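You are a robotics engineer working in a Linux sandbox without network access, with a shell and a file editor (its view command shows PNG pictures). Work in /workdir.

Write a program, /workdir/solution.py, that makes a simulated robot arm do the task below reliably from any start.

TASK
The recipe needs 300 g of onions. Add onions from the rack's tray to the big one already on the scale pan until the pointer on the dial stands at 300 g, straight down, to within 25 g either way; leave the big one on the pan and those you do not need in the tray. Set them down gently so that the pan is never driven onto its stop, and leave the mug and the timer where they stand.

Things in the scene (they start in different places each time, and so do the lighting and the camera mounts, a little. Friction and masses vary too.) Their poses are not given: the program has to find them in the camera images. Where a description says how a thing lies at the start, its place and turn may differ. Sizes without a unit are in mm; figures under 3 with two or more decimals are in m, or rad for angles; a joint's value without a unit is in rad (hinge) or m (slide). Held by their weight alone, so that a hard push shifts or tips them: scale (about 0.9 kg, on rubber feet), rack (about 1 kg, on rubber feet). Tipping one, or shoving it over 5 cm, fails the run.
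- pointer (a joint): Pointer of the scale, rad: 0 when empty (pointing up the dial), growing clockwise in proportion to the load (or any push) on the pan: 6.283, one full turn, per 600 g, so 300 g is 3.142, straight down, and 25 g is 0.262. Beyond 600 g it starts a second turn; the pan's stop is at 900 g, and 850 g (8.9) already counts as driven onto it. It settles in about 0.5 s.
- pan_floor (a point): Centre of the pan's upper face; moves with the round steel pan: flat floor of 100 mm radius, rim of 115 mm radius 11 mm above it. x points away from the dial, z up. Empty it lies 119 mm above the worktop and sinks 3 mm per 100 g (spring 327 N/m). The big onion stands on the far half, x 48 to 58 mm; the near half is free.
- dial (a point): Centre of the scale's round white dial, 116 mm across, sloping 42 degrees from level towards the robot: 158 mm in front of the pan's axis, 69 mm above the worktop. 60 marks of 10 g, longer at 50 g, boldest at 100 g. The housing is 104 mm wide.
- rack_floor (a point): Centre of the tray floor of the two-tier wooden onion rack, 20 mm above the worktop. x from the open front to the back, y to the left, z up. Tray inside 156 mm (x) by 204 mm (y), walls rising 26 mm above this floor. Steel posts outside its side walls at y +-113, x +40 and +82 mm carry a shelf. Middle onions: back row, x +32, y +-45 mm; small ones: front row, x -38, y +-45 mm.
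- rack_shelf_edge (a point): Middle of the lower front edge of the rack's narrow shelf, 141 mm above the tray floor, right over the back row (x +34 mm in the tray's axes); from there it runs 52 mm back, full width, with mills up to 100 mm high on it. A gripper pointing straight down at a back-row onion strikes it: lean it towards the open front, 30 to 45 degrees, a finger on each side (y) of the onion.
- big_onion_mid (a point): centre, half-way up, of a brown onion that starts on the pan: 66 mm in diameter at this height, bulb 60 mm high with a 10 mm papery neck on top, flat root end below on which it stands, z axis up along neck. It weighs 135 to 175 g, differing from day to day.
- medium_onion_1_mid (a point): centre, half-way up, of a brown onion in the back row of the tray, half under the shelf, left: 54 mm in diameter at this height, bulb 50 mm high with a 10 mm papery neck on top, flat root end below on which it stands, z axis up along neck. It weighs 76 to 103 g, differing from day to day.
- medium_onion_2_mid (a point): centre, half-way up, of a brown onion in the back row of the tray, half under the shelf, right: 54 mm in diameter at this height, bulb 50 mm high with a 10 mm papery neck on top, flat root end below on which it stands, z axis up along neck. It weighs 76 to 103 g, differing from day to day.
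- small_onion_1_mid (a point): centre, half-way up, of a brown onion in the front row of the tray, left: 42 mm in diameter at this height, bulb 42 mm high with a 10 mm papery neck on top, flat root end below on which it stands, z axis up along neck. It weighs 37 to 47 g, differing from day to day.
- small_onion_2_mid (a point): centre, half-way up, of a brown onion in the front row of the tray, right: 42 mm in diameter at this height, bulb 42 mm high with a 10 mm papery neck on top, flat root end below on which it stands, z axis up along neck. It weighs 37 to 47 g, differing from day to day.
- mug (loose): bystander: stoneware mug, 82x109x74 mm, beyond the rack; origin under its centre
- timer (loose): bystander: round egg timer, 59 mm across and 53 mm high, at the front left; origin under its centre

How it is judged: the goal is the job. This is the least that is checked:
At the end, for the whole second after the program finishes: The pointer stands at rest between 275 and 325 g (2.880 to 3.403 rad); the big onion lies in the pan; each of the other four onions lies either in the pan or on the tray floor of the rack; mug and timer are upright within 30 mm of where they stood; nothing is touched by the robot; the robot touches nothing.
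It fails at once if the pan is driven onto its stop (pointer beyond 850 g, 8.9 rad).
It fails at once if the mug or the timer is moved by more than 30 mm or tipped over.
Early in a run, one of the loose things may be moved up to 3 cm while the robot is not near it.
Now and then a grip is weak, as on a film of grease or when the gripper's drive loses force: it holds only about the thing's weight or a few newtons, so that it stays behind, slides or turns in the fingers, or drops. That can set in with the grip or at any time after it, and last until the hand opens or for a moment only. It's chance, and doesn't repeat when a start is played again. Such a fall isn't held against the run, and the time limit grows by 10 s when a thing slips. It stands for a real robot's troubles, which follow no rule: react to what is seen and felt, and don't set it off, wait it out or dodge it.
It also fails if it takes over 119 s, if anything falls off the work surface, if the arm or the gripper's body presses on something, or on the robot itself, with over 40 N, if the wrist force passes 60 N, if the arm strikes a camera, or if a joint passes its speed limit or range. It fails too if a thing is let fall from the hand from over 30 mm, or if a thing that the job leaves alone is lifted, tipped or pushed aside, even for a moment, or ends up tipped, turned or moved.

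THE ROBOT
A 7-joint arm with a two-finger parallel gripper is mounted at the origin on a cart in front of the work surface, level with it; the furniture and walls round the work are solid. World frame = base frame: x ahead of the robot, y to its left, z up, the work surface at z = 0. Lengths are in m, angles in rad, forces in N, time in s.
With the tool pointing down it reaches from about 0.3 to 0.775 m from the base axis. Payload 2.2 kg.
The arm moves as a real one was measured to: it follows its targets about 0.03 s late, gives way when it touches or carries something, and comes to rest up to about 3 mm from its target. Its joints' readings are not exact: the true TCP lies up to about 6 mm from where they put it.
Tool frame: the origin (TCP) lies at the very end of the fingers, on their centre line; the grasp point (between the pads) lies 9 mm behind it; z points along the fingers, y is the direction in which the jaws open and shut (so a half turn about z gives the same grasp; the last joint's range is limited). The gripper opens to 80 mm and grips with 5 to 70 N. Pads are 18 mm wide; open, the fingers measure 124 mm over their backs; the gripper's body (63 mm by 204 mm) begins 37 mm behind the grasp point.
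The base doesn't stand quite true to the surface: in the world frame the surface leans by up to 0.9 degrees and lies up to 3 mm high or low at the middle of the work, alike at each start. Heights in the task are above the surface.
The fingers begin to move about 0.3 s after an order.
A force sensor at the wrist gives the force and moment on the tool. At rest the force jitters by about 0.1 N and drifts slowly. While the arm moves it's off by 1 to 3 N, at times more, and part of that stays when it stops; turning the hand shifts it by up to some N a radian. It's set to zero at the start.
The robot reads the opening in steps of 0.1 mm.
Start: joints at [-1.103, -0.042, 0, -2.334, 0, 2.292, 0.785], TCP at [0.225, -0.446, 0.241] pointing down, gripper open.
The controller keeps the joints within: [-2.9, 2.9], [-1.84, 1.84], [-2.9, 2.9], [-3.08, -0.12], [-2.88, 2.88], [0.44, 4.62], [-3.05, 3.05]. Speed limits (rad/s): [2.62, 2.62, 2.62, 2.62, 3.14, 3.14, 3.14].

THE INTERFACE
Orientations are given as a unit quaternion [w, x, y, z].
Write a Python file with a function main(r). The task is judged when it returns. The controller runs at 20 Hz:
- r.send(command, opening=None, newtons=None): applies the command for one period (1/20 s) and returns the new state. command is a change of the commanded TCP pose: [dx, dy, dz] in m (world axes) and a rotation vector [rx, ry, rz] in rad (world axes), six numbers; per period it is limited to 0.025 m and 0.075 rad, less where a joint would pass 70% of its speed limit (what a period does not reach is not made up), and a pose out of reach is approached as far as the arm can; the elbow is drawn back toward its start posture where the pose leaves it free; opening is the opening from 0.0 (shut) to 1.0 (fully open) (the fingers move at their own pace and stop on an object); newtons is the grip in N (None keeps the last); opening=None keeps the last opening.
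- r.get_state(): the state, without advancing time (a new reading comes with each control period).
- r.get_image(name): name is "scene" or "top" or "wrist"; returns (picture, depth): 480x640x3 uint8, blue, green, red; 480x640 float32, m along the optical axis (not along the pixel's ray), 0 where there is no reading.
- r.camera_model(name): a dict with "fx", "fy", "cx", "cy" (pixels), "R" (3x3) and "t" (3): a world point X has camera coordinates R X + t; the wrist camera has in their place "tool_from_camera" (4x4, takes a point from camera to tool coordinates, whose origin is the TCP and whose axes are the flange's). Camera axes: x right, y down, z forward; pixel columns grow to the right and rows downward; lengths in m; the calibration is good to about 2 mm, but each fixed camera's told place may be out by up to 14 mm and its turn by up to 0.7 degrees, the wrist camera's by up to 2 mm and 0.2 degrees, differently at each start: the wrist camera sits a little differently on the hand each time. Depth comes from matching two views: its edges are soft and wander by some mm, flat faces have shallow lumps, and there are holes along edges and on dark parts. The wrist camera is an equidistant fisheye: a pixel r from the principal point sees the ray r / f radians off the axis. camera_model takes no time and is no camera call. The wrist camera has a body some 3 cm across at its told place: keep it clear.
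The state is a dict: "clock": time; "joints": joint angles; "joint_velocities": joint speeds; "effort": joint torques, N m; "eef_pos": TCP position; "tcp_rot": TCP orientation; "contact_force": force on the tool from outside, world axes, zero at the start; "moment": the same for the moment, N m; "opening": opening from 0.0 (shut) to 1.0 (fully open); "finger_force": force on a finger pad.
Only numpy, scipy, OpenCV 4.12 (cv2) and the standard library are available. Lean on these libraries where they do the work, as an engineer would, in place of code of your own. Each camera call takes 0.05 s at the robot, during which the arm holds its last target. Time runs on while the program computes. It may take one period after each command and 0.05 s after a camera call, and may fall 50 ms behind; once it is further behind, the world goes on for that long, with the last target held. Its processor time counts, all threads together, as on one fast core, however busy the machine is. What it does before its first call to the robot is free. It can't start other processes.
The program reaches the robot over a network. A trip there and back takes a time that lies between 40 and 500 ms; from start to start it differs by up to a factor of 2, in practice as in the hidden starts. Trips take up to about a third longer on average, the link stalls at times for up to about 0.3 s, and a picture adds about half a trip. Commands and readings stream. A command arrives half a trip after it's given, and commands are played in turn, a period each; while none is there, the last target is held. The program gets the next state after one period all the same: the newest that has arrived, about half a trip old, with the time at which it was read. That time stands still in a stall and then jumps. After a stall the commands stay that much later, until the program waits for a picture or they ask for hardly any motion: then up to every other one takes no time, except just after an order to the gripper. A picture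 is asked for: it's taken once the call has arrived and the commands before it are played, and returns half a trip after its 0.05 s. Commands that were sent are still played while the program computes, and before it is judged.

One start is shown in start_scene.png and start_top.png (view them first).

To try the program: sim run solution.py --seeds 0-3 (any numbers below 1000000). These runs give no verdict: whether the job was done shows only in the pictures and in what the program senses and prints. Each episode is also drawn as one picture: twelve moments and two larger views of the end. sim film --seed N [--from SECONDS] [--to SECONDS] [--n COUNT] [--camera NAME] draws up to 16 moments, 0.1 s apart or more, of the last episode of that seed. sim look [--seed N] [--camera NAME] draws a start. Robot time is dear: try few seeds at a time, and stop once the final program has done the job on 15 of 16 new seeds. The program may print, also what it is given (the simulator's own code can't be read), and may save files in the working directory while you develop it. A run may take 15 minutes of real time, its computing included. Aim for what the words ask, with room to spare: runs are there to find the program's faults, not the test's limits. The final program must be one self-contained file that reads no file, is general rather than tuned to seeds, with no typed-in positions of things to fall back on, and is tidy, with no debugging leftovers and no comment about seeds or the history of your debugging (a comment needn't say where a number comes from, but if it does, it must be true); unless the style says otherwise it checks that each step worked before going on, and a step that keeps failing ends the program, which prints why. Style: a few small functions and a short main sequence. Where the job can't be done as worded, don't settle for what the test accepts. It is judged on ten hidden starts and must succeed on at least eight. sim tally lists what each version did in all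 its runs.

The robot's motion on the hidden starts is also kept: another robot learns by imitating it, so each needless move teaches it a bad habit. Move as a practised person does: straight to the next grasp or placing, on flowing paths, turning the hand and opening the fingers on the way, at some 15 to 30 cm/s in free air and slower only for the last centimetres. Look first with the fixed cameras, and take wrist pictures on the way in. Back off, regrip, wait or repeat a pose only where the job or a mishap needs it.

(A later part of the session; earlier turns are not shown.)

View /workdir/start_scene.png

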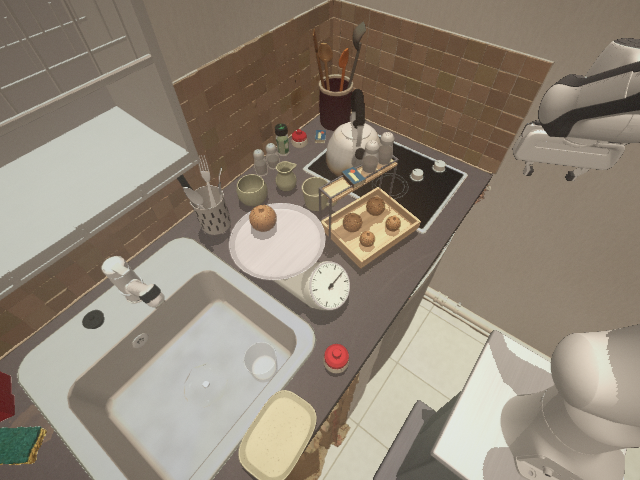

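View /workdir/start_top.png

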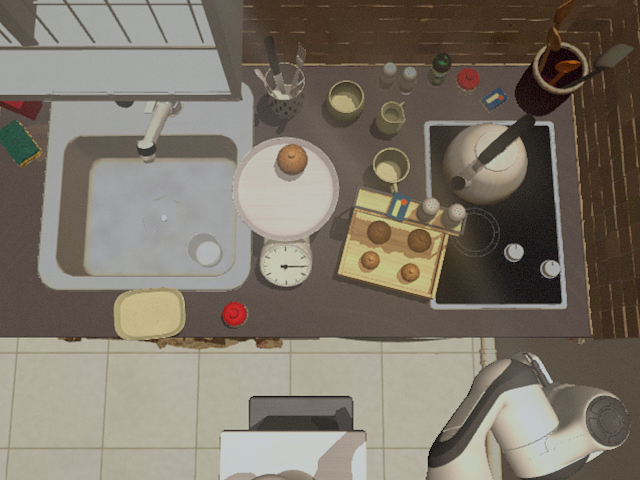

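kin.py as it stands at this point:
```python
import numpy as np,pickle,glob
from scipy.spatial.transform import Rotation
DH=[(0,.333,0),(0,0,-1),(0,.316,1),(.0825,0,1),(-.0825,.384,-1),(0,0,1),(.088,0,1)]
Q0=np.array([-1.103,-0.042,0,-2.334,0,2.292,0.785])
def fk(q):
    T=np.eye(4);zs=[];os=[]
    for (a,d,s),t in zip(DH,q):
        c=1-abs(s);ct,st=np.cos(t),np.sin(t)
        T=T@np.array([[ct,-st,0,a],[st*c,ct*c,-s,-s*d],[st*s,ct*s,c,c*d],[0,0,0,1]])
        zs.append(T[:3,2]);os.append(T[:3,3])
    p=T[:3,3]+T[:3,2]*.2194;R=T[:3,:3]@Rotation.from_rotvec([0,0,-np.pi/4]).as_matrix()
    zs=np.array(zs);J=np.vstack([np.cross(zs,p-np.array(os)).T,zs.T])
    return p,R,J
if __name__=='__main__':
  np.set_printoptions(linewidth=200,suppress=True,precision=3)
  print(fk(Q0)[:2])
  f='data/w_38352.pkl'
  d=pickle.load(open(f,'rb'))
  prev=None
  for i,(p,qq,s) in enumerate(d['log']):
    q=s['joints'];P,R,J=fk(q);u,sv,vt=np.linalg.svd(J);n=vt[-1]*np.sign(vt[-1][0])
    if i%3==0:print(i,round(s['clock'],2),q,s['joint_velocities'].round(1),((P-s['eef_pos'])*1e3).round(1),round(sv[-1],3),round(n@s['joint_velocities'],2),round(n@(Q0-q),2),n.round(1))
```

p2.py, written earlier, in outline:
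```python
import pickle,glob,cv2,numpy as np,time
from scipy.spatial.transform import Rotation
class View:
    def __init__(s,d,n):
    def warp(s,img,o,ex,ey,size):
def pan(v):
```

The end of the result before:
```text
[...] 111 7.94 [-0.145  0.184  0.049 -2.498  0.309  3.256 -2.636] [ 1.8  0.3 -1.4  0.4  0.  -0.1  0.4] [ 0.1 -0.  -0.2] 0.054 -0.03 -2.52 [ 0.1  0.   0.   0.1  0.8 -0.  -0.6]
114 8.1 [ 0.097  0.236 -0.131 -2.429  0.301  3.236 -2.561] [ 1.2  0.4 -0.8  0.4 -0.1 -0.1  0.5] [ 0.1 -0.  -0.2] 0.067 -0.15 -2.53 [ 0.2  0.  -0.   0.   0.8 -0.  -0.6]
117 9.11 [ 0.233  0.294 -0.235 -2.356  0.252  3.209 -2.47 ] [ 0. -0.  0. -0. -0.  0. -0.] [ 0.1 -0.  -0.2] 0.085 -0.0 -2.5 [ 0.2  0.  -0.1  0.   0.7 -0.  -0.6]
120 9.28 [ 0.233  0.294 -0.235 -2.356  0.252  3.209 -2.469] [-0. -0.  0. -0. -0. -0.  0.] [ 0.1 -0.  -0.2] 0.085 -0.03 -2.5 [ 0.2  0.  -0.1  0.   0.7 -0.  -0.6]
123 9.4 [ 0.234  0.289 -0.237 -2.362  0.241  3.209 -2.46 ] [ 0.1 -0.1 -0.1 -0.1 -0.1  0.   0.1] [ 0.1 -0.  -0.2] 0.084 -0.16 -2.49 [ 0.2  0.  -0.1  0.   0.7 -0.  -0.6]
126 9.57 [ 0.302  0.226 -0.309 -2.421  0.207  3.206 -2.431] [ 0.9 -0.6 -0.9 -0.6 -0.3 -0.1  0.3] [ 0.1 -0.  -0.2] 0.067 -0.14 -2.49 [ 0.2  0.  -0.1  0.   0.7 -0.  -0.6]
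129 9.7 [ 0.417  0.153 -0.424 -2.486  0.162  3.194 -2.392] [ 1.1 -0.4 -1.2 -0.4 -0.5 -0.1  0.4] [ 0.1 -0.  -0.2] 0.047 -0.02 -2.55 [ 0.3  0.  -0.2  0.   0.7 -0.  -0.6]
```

```bash
cd /workdir; cat >> kin.py <<'E'
VL=np.array([2.62]*4+[3.14]*3)
def step(q,p,R,k=1.,mask=np.array([0,0,1,0,0,0,0]),lam=1e-3):
    q1=q.copy()
    for it in range(3):
        P,RR,J=fk(q1);e=np.r_[p-P,Rotation.from_matrix(R@RR.T).as_rotvec()]
        Ji=J.T@np.linalg.inv(J@J.T+lam**2*np.eye(6))
        dq=Ji@e
        if it==0: dq+=(np.eye(7)-Ji@J)@(k*.05*mask*(Q0-q1))
        q1=q1+dq
    return q1
E
cat > kfit.py <<'E'
from kin import *
np.set_printoptions(linewidth=200,suppress=True,precision=2)
for f in sorted(glob.glob('data/w_*.pkl')):
  d=pickle.load(open(f,'rb'));print(f)
  print('true',*[w[2]['joints'][[0,2,4,6]] for w in d['w']])
  L=d['log'];ends=[i for i in range(len(L)-1) if L[i+1][2]['clock']-L[i][2]['clock']>.6]+[len(L)-1]
  for mask in([0,0,1,0,0,0,0],[1]*7,[0,0,1,0,1,0,0]):
   for k in(0,.5,1,2,4):
    q=Q0.copy();o=[];mx=0
    for i,(p,qq,s) in enumerate(L):
        q1=step(q,p,Rotation.from_quat(qq,scalar_first=True).as_matrix(),k,np.array(mask));mx=max(mx,(abs(q1-q)/.05/VL).max());q=q1
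        if i in ends:o.append(q[[0,2,4,6]])
    print(mask,k,*o,round(mx,2))
E
python3 kfit.py
```

```text
data/w_35377.pkl
true [-0.69  0.25 -0.4  -1.89] [-0.08 -0.46 -0.96 -1.22] [ 0.02 -0.01 -0.52 -1.83] [ 0.07 -0.05 -0.48 -1.86]
[0, 0, 1, 0, 0, 0, 0] 0 [-0.86  0.4  -0.51 -1.81] [-0.34 -0.21 -2.03 -0.14] [-0.1   0.04 -0.99 -1.39] [-0.16  0.11 -0.92 -1.45] 2.39
[0, 0, 1, 0, 0, 0, 0] 0.5 [-0.76  0.31 -0.44 -1.85] [ 0.47 -1.07 -1.19 -0.79] [ 0.01 -0.06 -0.86 -1.49] [-0.02 -0.02 -0.84 -1.51] 2.98
[0, 0, 1, 0, 0, 0, 0] 1 [-0.69  0.25 -0.4  -1.89] [ 0.39 -0.97 -1.05 -0.97] [ 0.03 -0.08 -0.82 -1.52] [ 0.   -0.05 -0.83 -1.53] 2.4
[0, 0, 1, 0, 0, 0, 0] 2 [-0.61  0.17 -0.35 -1.92] [ 0.32 -0.86 -0.81 -1.23] [ 0.11 -0.14 -0.68 -1.64] [ 0.1  -0.14 -0.77 -1.58] 1.86
[0, 0, 1, 0, 0, 0, 0] 4 [-0.54  0.11 -0.3  -1.96] [ 0.26 -0.76 -0.6  -1.43] [ 0.27 -0.23 -0.15 -2.08] [ 0.51 -0.49 -0.34 -1.92] 1.69
[1, 1, 1, 1, 1, 1, 1] 0 [-0.86  0.4  -0.51 -1.81] [-0.34 -0.21 -2.03 -0.14] [-0.1   0.04 -0.99 -1.39] [-0.16  0.11 -0.92 -1.45] 2.39
[1, 1, 1, 1, 1, 1, 1] 0.5 [-0.94  0.47 -0.56 -1.77] [-0.57  0.02 -1.94 -0.28] [-0.46  0.42 -1.28 -1.19] [-0.59  0.54 -1.12 -1.3 ] 1.95
[1, 1, 1, 1, 1, 1, 1] 1 [-0.99  0.53 -0.6  -1.74] [-0.69  0.14 -1.91 -0.33] [-0.53  0.49 -1.32 -1.17] [-0.65  0.6  -1.15 -1.28] 1.77
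[1, 1, 1, 1, 1, 1, 1] 2 [-1.07  0.6  -0.65 -1.7 ] [-0.79  0.24 -1.89 -0.36] [-0.54  0.5  -1.32 -1.17] [-0.66  0.61 -1.15 -1.28] 1.67
[1, 1, 1, 1, 1, 1, 1] 4 [-1.15  0.67 -0.71 -1.66] [-0.83  0.28 -1.89 -0.38] [-0.53  0.49 -1.32 -1.17] [-0.67  0.62 -1.16 -1.28] 1.59
[0, 0, 1, 0, 1, 0, 0] 0 [-0.86  0.4  -0.51 -1.81] [-0.34 -0.21 -2.03 -0.14] [-0.1   0.04 -0.99 -1.39] [-0.16  0.11 -0.92 -1.45] 2.39
[0, 0, 1, 0, 1, 0, 0] 0.5 [-0.72  0.28 -0.42 -1.87] [ 0.4  -0.99 -1.07 -0.94] [ 0.14 -0.16 -0.61 -1.69] [ 0.28 -0.3  -0.62 -1.69] 2.54
[0, 0, 1, 0, 1, 0, 0] 1 [-0.63  0.2  -0.36 -1.91] [ 0.29 -0.82 -0.72 -1.32] [ 0.24 -0.22 -0.27 -1.98] [ 0.54 -0.51 -0.3  -1.96] 1.91
[0, 0, 1, 0, 1, 0, 0] 2 [-0.52  0.1  -0.29 -1.96] [ 0.19 -0.65 -0.37 -1.65] [ 0.3  -0.24 -0.01 -2.2 ] [ 0.63 -0.57 -0.1  -2.12] 1.53
[0, 0, 1, 0, 1, 0, 0] 4 [-0.42  0.   -0.23 -2.01] [ 0.1  -0.5  -0.11 -1.89] [ 0.31 -0.24  0.02 -2.22] [ 0.63 -0.57 -0.1  -2.12] 1.1
data/w_38352.pkl
true [-0.96  0.43  0.16 -2.84] [-1.4   0.91  0.36 -2.98] [ 0.23 -0.23  0.26 -2.47] [ 0.71 -0.76 -0.07 -2.2 ]
[0, 0, 1, 0, 0, 0, 0] 0 [-1.1   0.56  0.06 -2.77] [-1.41  0.9   0.24 -2.87] [ 0.5  -0.38  0.54 -2.6 ] [ 0.84 -0.71  0.45 -2.5 ] 1.14
[0, 0, 1, 0, 0, 0, 0] 0.5 [-1.    0.46  0.14 -2.83] [-1.44  0.97  0.46 -3.07] [ 0.51 -0.39  0.57 -2.63] [ 0.85 -0.71  0.45 -2.51] 1.14
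[0, 0, 1, 0, 0, 0, 0] 1 [-0.92  0.4   0.19 -2.87] [-1.46  1.03  0.65 -3.24] [ 0.52 -0.4   0.61 -2.66] [ 0.85 -0.71  0.45 -2.51] 1.2
[0, 0, 1, 0, 0, 0, 0] 2 [-0.82  0.31  0.25 -2.91] [-1.48  1.11  0.99 -3.58] [ 0.54 -0.41  0.65 -2.69] [ 0.84 -0.71  0.44 -2.5 ] 1.41
[0, 0, 1, 0, 0, 0, 0] 4 [-0.72  0.21  0.31 -2.96] [-0.92  0.54  1.81 -4.24] [ 0.55 -0.42  0.67 -2.71] [ 0.81 -0.69  0.36 -2.44] 1.71
[1, 1, 1, 1, 1, 1, 1] 0 [-1.1   0.56  0.06 -2.77] [-1.41  0.9   0.24 -2.87] [ 0.5  -0.38  0.54 -2.6 ] [ 0.84 -0.71  0.45 -2.5 ] 1.14
[1, 1, 1, 1, 1, 1, 1] 0.5 [-1.25  0.68 -0.08 -2.67] [-1.29  0.65 -0.34 -2.36] [-0.03 -0.02 -0.86 -1.45] [-0.24  0.19 -0.97 -1.36] 1.16
[1, 1, 1, 1, 1, 1, 1] 1 [-1.37  0.78 -0.2  -2.57] [-1.15  0.45 -0.72 -2.  ] [-0.59  0.56 -1.33 -1.16] [-0.65  0.6  -1.17 -1.23] 0.95
[1, 1, 1, 1, 1, 1, 1] 2 [-1.54  0.92 -0.44 -2.39] [-0.91  0.15 -1.14 -1.59] [ 0.6  -0.82 -2.17  0.18] [ 0.77 -0.93 -2.3   0.22] 1.29
[1, 1, 1, 1, 1, 1, 1] 4 [-1.72  1.06 -0.75 -2.17] [-0.75 -0.03 -1.26 -1.44] [ 0.59 -0.82 -2.17  0.18] [ 0.77 -0.93 -2.3   0.23] 3.3
[0, 0, 1, 0, 1, 0, 0] 0 [-1.1   0.56  0.06 -2.77] [-1.41  0.9   0.24 -2.87] [ 0.5  -0.38  0.54 -2.6 ] [ 0.84 -0.71  0.45 -2.5 ] 1.14
[0, 0, 1, 0, 1, 0, 0] 0.5 [-0.99  0.46  0.14 -2.83] [-1.44  0.96  0.41 -3.03] [ 0.46 -0.36  0.43 -2.51] [ 0.77 -0.67  0.26 -2.35] 1.14
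[0, 0, 1, 0, 1, 0, 0] 1 [-0.92  0.39  0.19 -2.87] [-1.45  0.99  0.51 -3.12] [ 0.43 -0.34  0.32 -2.42] [ 0.72 -0.64  0.12 -2.24] 1.16
[0, 0, 1, 0, 1, 0, 0] 2 [-0.83  0.32  0.25 -2.91] [-1.45  1.01  0.59 -3.19] [ 0.38 -0.32  0.16 -2.29] [ 0.66 -0.6  -0.04 -2.11] 1.4
[0, 0, 1, 0, 1, 0, 0] 4 [-0.76  0.25  0.29 -2.94] [-1.45  0.99  0.51 -3.12] [ 0.35 -0.3   0.03 -2.18] [ 0.62 -0.57 -0.13 -2.04] 1.54
data/w_40188.pkl
true [-0.8   0.32 -0.01 -2.47] [-0.91  0.45  0.07 -2.42] [ 0.07  0.03  0.37 -2.67] [ 0.23 -0.15  0.25 -2.56]
[0, 0, 1, 0, 0, 0, 0] 0 [-0.93  0.44 -0.09 -2.41] [-0.78  0.29 -0.09 -2.28] [ 0.08  0.03  0.43 -2.72] [ 0.31 -0.21  0.37 -2.65] 0.6
[0, 0, 1, 0, 0, 0, 0] 0.5 [-0.84  0.36 -0.03 -2.45] [-0.87  0.39  0.02 -2.38] [ 0.09  0.03  0.48 -2.76] [ 0.34 -0.22  0.4  -2.68] 0.63
[0, 0, 1, 0, 0, 0, 0] 1 [-0.77  0.3   0.01 -2.48] [-0.92  0.46  0.09 -2.44] [ 0.09  0.03  0.47 -2.76] [ 0.33 -0.22  0.39 -2.67] 0.65
[0, 0, 1, 0, 0, 0, 0] 2 [-0.69  0.23  0.05 -2.51] [-0.98  0.54  0.18 -2.52] [ 0.08  0.03  0.42 -2.71] [ 0.3  -0.2   0.35 -2.64] 0.86
[0, 0, 1, 0, 0, 0, 0] 4 [-0.62  0.16  0.09 -2.55] [-1.02  0.6   0.24 -2.58] [ 0.07  0.02  0.29 -2.6 ] [ 0.24 -0.16  0.24 -2.55] 1.32
[1, 1, 1, 1, 1, 1, 1] 0 [-0.93  0.44 -0.09 -2.41] [-0.78  0.29 -0.09 -2.28] [ 0.08  0.03  0.43 -2.72] [ 0.31 -0.21  0.37 -2.65] 0.6
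[1, 1, 1, 1, 1, 1, 1] 0.5 [-1.04  0.53 -0.16 -2.35] [-0.53 -0.03 -0.37 -2.02] [-0.01 -0.06 -0.55 -1.87] [-0.41  0.32 -0.69 -1.78] 1.18
[1, 1, 1, 1, 1, 1, 1] 1 [-1.12  0.6  -0.23 -2.31] [-0.33 -0.27 -0.58 -1.81] [-0.19  0.08 -1.04 -1.45] [-0.7   0.58 -0.92 -1.59] 1.99
[1, 1, 1, 1, 1, 1, 1] 2 [-1.26  0.72 -0.34 -2.22] [-0.03 -0.63 -0.88 -1.5 ] [-0.49  0.37 -1.3  -1.26] [-0.86  0.73 -1.02 -1.51] 4.23
[1, 1, 1, 1, 1, 1, 1] 4 [-1.44  0.87 -0.53 -2.08] [-1.24  0.59 -2.21 -0.34] [-0.61  0.5  -1.37 -1.22] [-0.9   0.77 -1.05 -1.48] 3.75
[0, 0, 1, 0, 1, 0, 0] 0 [-0.93  0.44 -0.09 -2.41] [-0.78  0.29 -0.09 -2.28] [ 0.08  0.03  0.43 -2.72] [ 0.31 -0.21  0.37 -2.65] 0.6
[0, 0, 1, 0, 1, 0, 0] 0.5 [-0.83  0.35 -0.03 -2.45] [-0.87  0.4   0.03 -2.38] [ 0.08  0.03  0.38 -2.68] [ 0.26 -0.17  0.27 -2.57] 0.64
[0, 0, 1, 0, 1, 0, 0] 1 [-0.76  0.29  0.01 -2.48] [-0.92  0.46  0.09 -2.44] [ 0.07  0.02  0.29 -2.6 ] [ 0.2  -0.13  0.17 -2.49] 0.66
[0, 0, 1, 0, 1, 0, 0] 2 [-0.68  0.21  0.06 -2.52] [-0.94  0.49  0.13 -2.47] [ 0.06  0.    0.15 -2.48] [ 0.14 -0.09  0.05 -2.39] 0.8
[0, 0, 1, 0, 1, 0, 0] 4 [-0.61  0.15  0.1  -2.55] [-0.91  0.45  0.08 -2.43] [ 0.05 -0.01  0.04 -2.38] [ 0.11 -0.08 -0.   -2.34] 1.06
```

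```bash
cd /workdir; cat > hand.py <<'E'
import pickle,glob,cv2,numpy as np
from scipy.spatial.transform import Rotation
np.set_printoptions(linewidth=200,suppress=True,precision=1)
V,U=np.mgrid[:480,:640].astype(np.float32)
fs=sorted(glob.glob('data/cap_*.pkl'))
d=pickle.load(open(fs[0],'rb'));m=d['wrist_m'];z=d['wrist'][1]
x=(U-m['cx'])/m['fx'];y=(V-m['cy'])/m['fy'];th=np.hypot(x,y)
rays=np.dstack([x*np.tan(th)/th,y*np.tan(th)/th,np.ones_like(x)])
T=m['tool_from_camera'];P=(rays*z[...,None])[(z>0)&(z<.14)]@T[:3,:3].T+T[:3,3]
Q=[]
for f in fs:
    d=pickle.load(open(f,'rb'));m=d['scene_m'];z=d['scene'][1]
    W=((np.dstack([(U-m['cx'])/m['fx']*z,(V-m['cy'])/m['fy']*z,z])-m['t'])@m['R'])[z>0]
    s=d['state'];L=Rotation.from_quat(s['tcp_rot'],scalar_first=True).inv().apply(W-s['eef_pos'])
    Q.append(L[(abs(L[:,0])<.1)&(abs(L[:,1])<.13)&(L[:,2]<.01)&(L[:,2]>-.25)])
img=np.full((1100,1800,3),255,'u1')
def plot(P,i,j,ox,oy,c):
    for p in P:cv2.circle(img,(int(ox+p[i]*4000),int(oy+p[j]*4000)),1,c,-1)
for g in np.arange(-.12,.121,.01):
    for ox in(450,1300):cv2.line(img,(int(ox+g*4000),0),(int(ox+g*4000),1100),(220,220,220) if abs(g)>1e-6 else (0,0,0))
for g in np.arange(-.25,.01,.01):cv2.line(img,(0,int(1050+g*4000)),(1800,int(1050+g*4000)),(220,220,220) if abs(g)>1e-6 else (0,0,0))
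plot(P[::3],0,2,450,1050,(0,0,255));plot(P[::3],1,2,1300,1050,(0,0,255))
plot(Q[0],0,2,450,1050,(255,0,0));plot(Q[0],1,2,1300,1050,(255,0,0))
cv2.imwrite('v.png',img)
E
python3 hand.py
```

View /workdir/v.png

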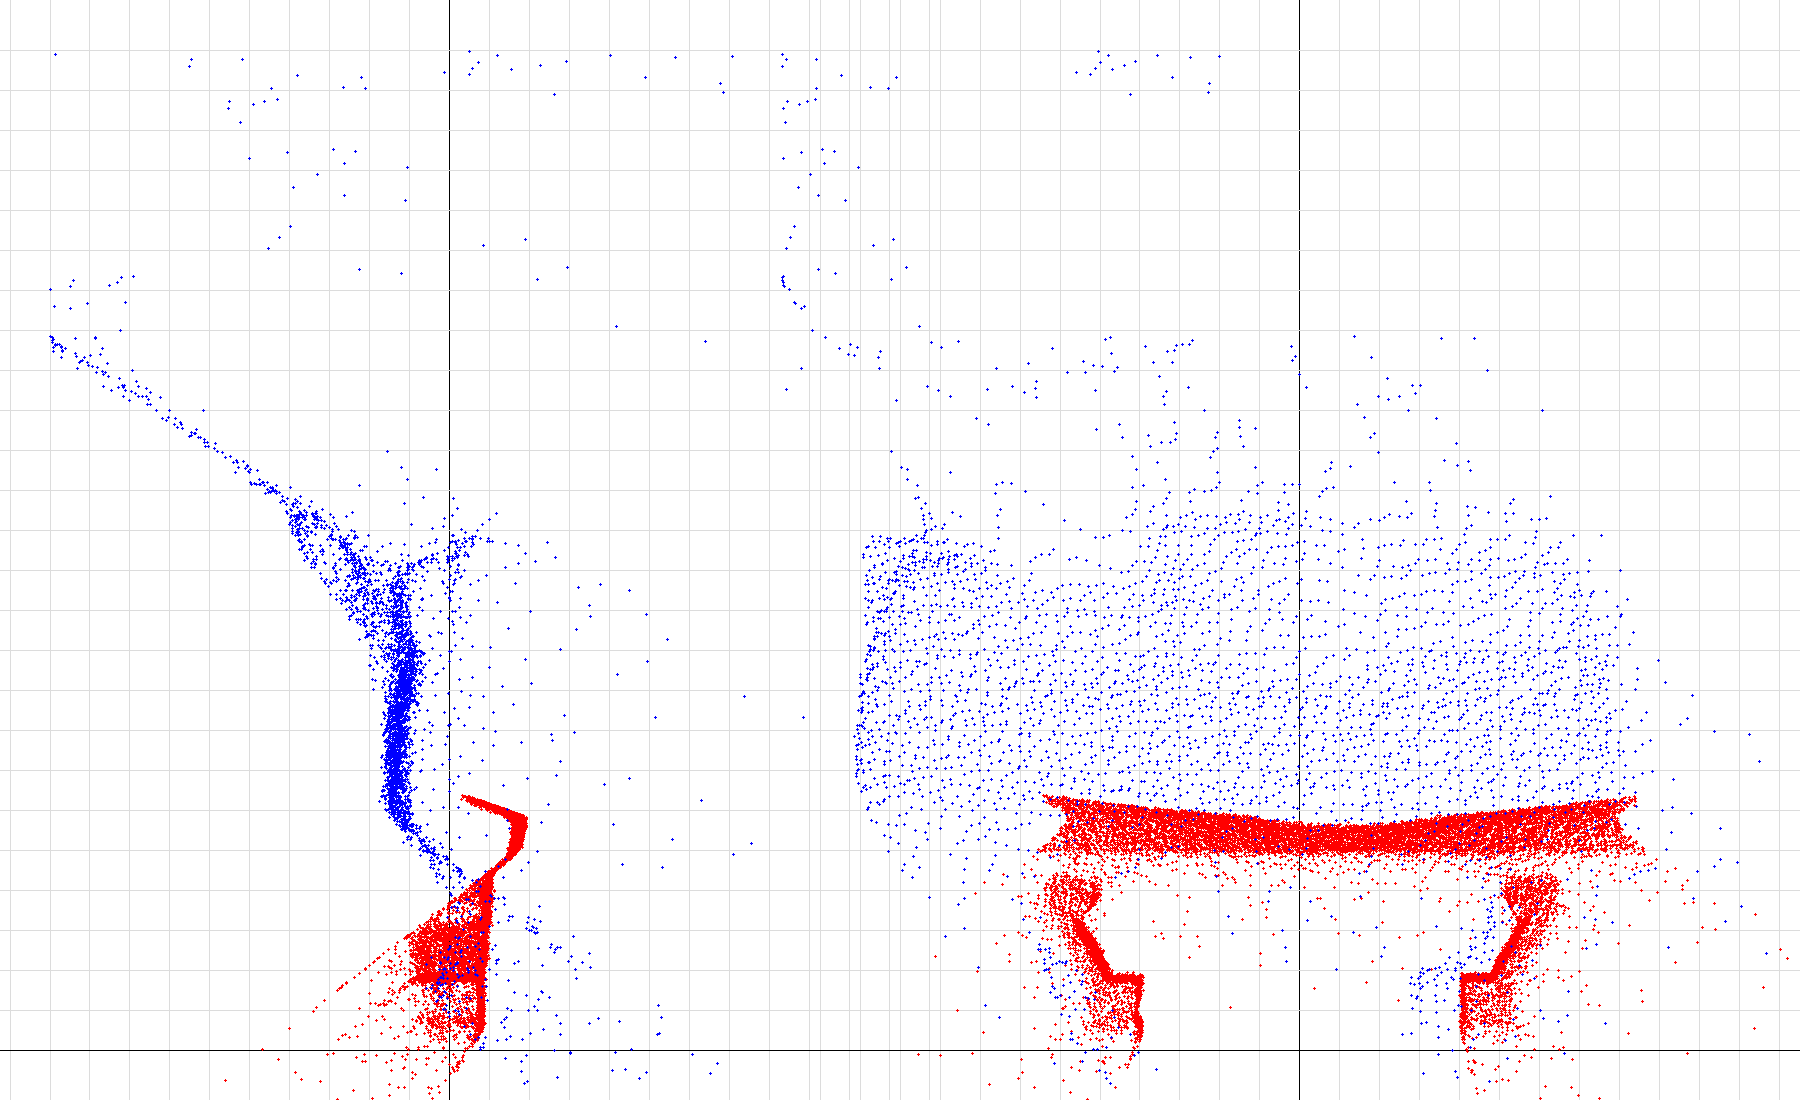

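```bash
cd /workdir; cat > p3.py <<'E'
import pickle,glob,cv2,numpy as np,time
from scipy.spatial.transform import Rotation
from scipy.spatial import cKDTree
from scipy.optimize import least_squares
from p2 import View,V,U
np.set_printoptions(linewidth=200,suppress=True,precision=1)
def wcloud(d,w):
    m=d['wrist_m'];im,z=w[0];s=w[2]
    x=(U-m['cx'])/m['fx'];y=(V-m['cy'])/m['fy'];th=np.hypot(x,y)
    rays=np.dstack([x*np.tan(th)/th,y*np.tan(th)/th,np.ones_like(x)])
    T=m['tool_from_camera'];R=Rotation.from_quat(s['tcp_rot'],scalar_first=True).as_matrix()
    z=np.where(z>0,z,np.nan)
    return im,(rays*z[...,None])@(R@T[:3,:3]).T+R@T[:3,3]+s['eef_pos'],R@T[:3,3]+s['eef_pos']
if __name__=='__main__':
  rows=[]
  for f in sorted(glob.glob('data/w_*.pkl')):
    d=pickle.load(open(f,'rb'));row=[]
    for k in range(3):
        if k<2: im,W,eye=wcloud(d,d['w'][k]);st=3
        else: v=View(d,'top');im,W,eye=v.im,v.W,-v.R.T@v.t;st=1
        hsv=cv2.cvtColor(cv2.blur(im,(3,3)),cv2.COLOR_BGR2HSV)
        n=np.cross(np.roll(W,2*st,0)-np.roll(W,-2*st,0),np.roll(W,2*st,1)-np.roll(W,-2*st,1));n/=np.linalg.norm(n,axis=2,keepdims=True)
        o=np.nan_to_num(n*127+127).astype('u1')
        if k==2:o=cv2.resize(o[150:350,220:487],(640,480))
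        row.append(o)
    rows.append(np.hstack(row))
  cv2.imwrite('v.png',np.vstack(rows))
E
python3 p3.py
```

View /workdir/v.png

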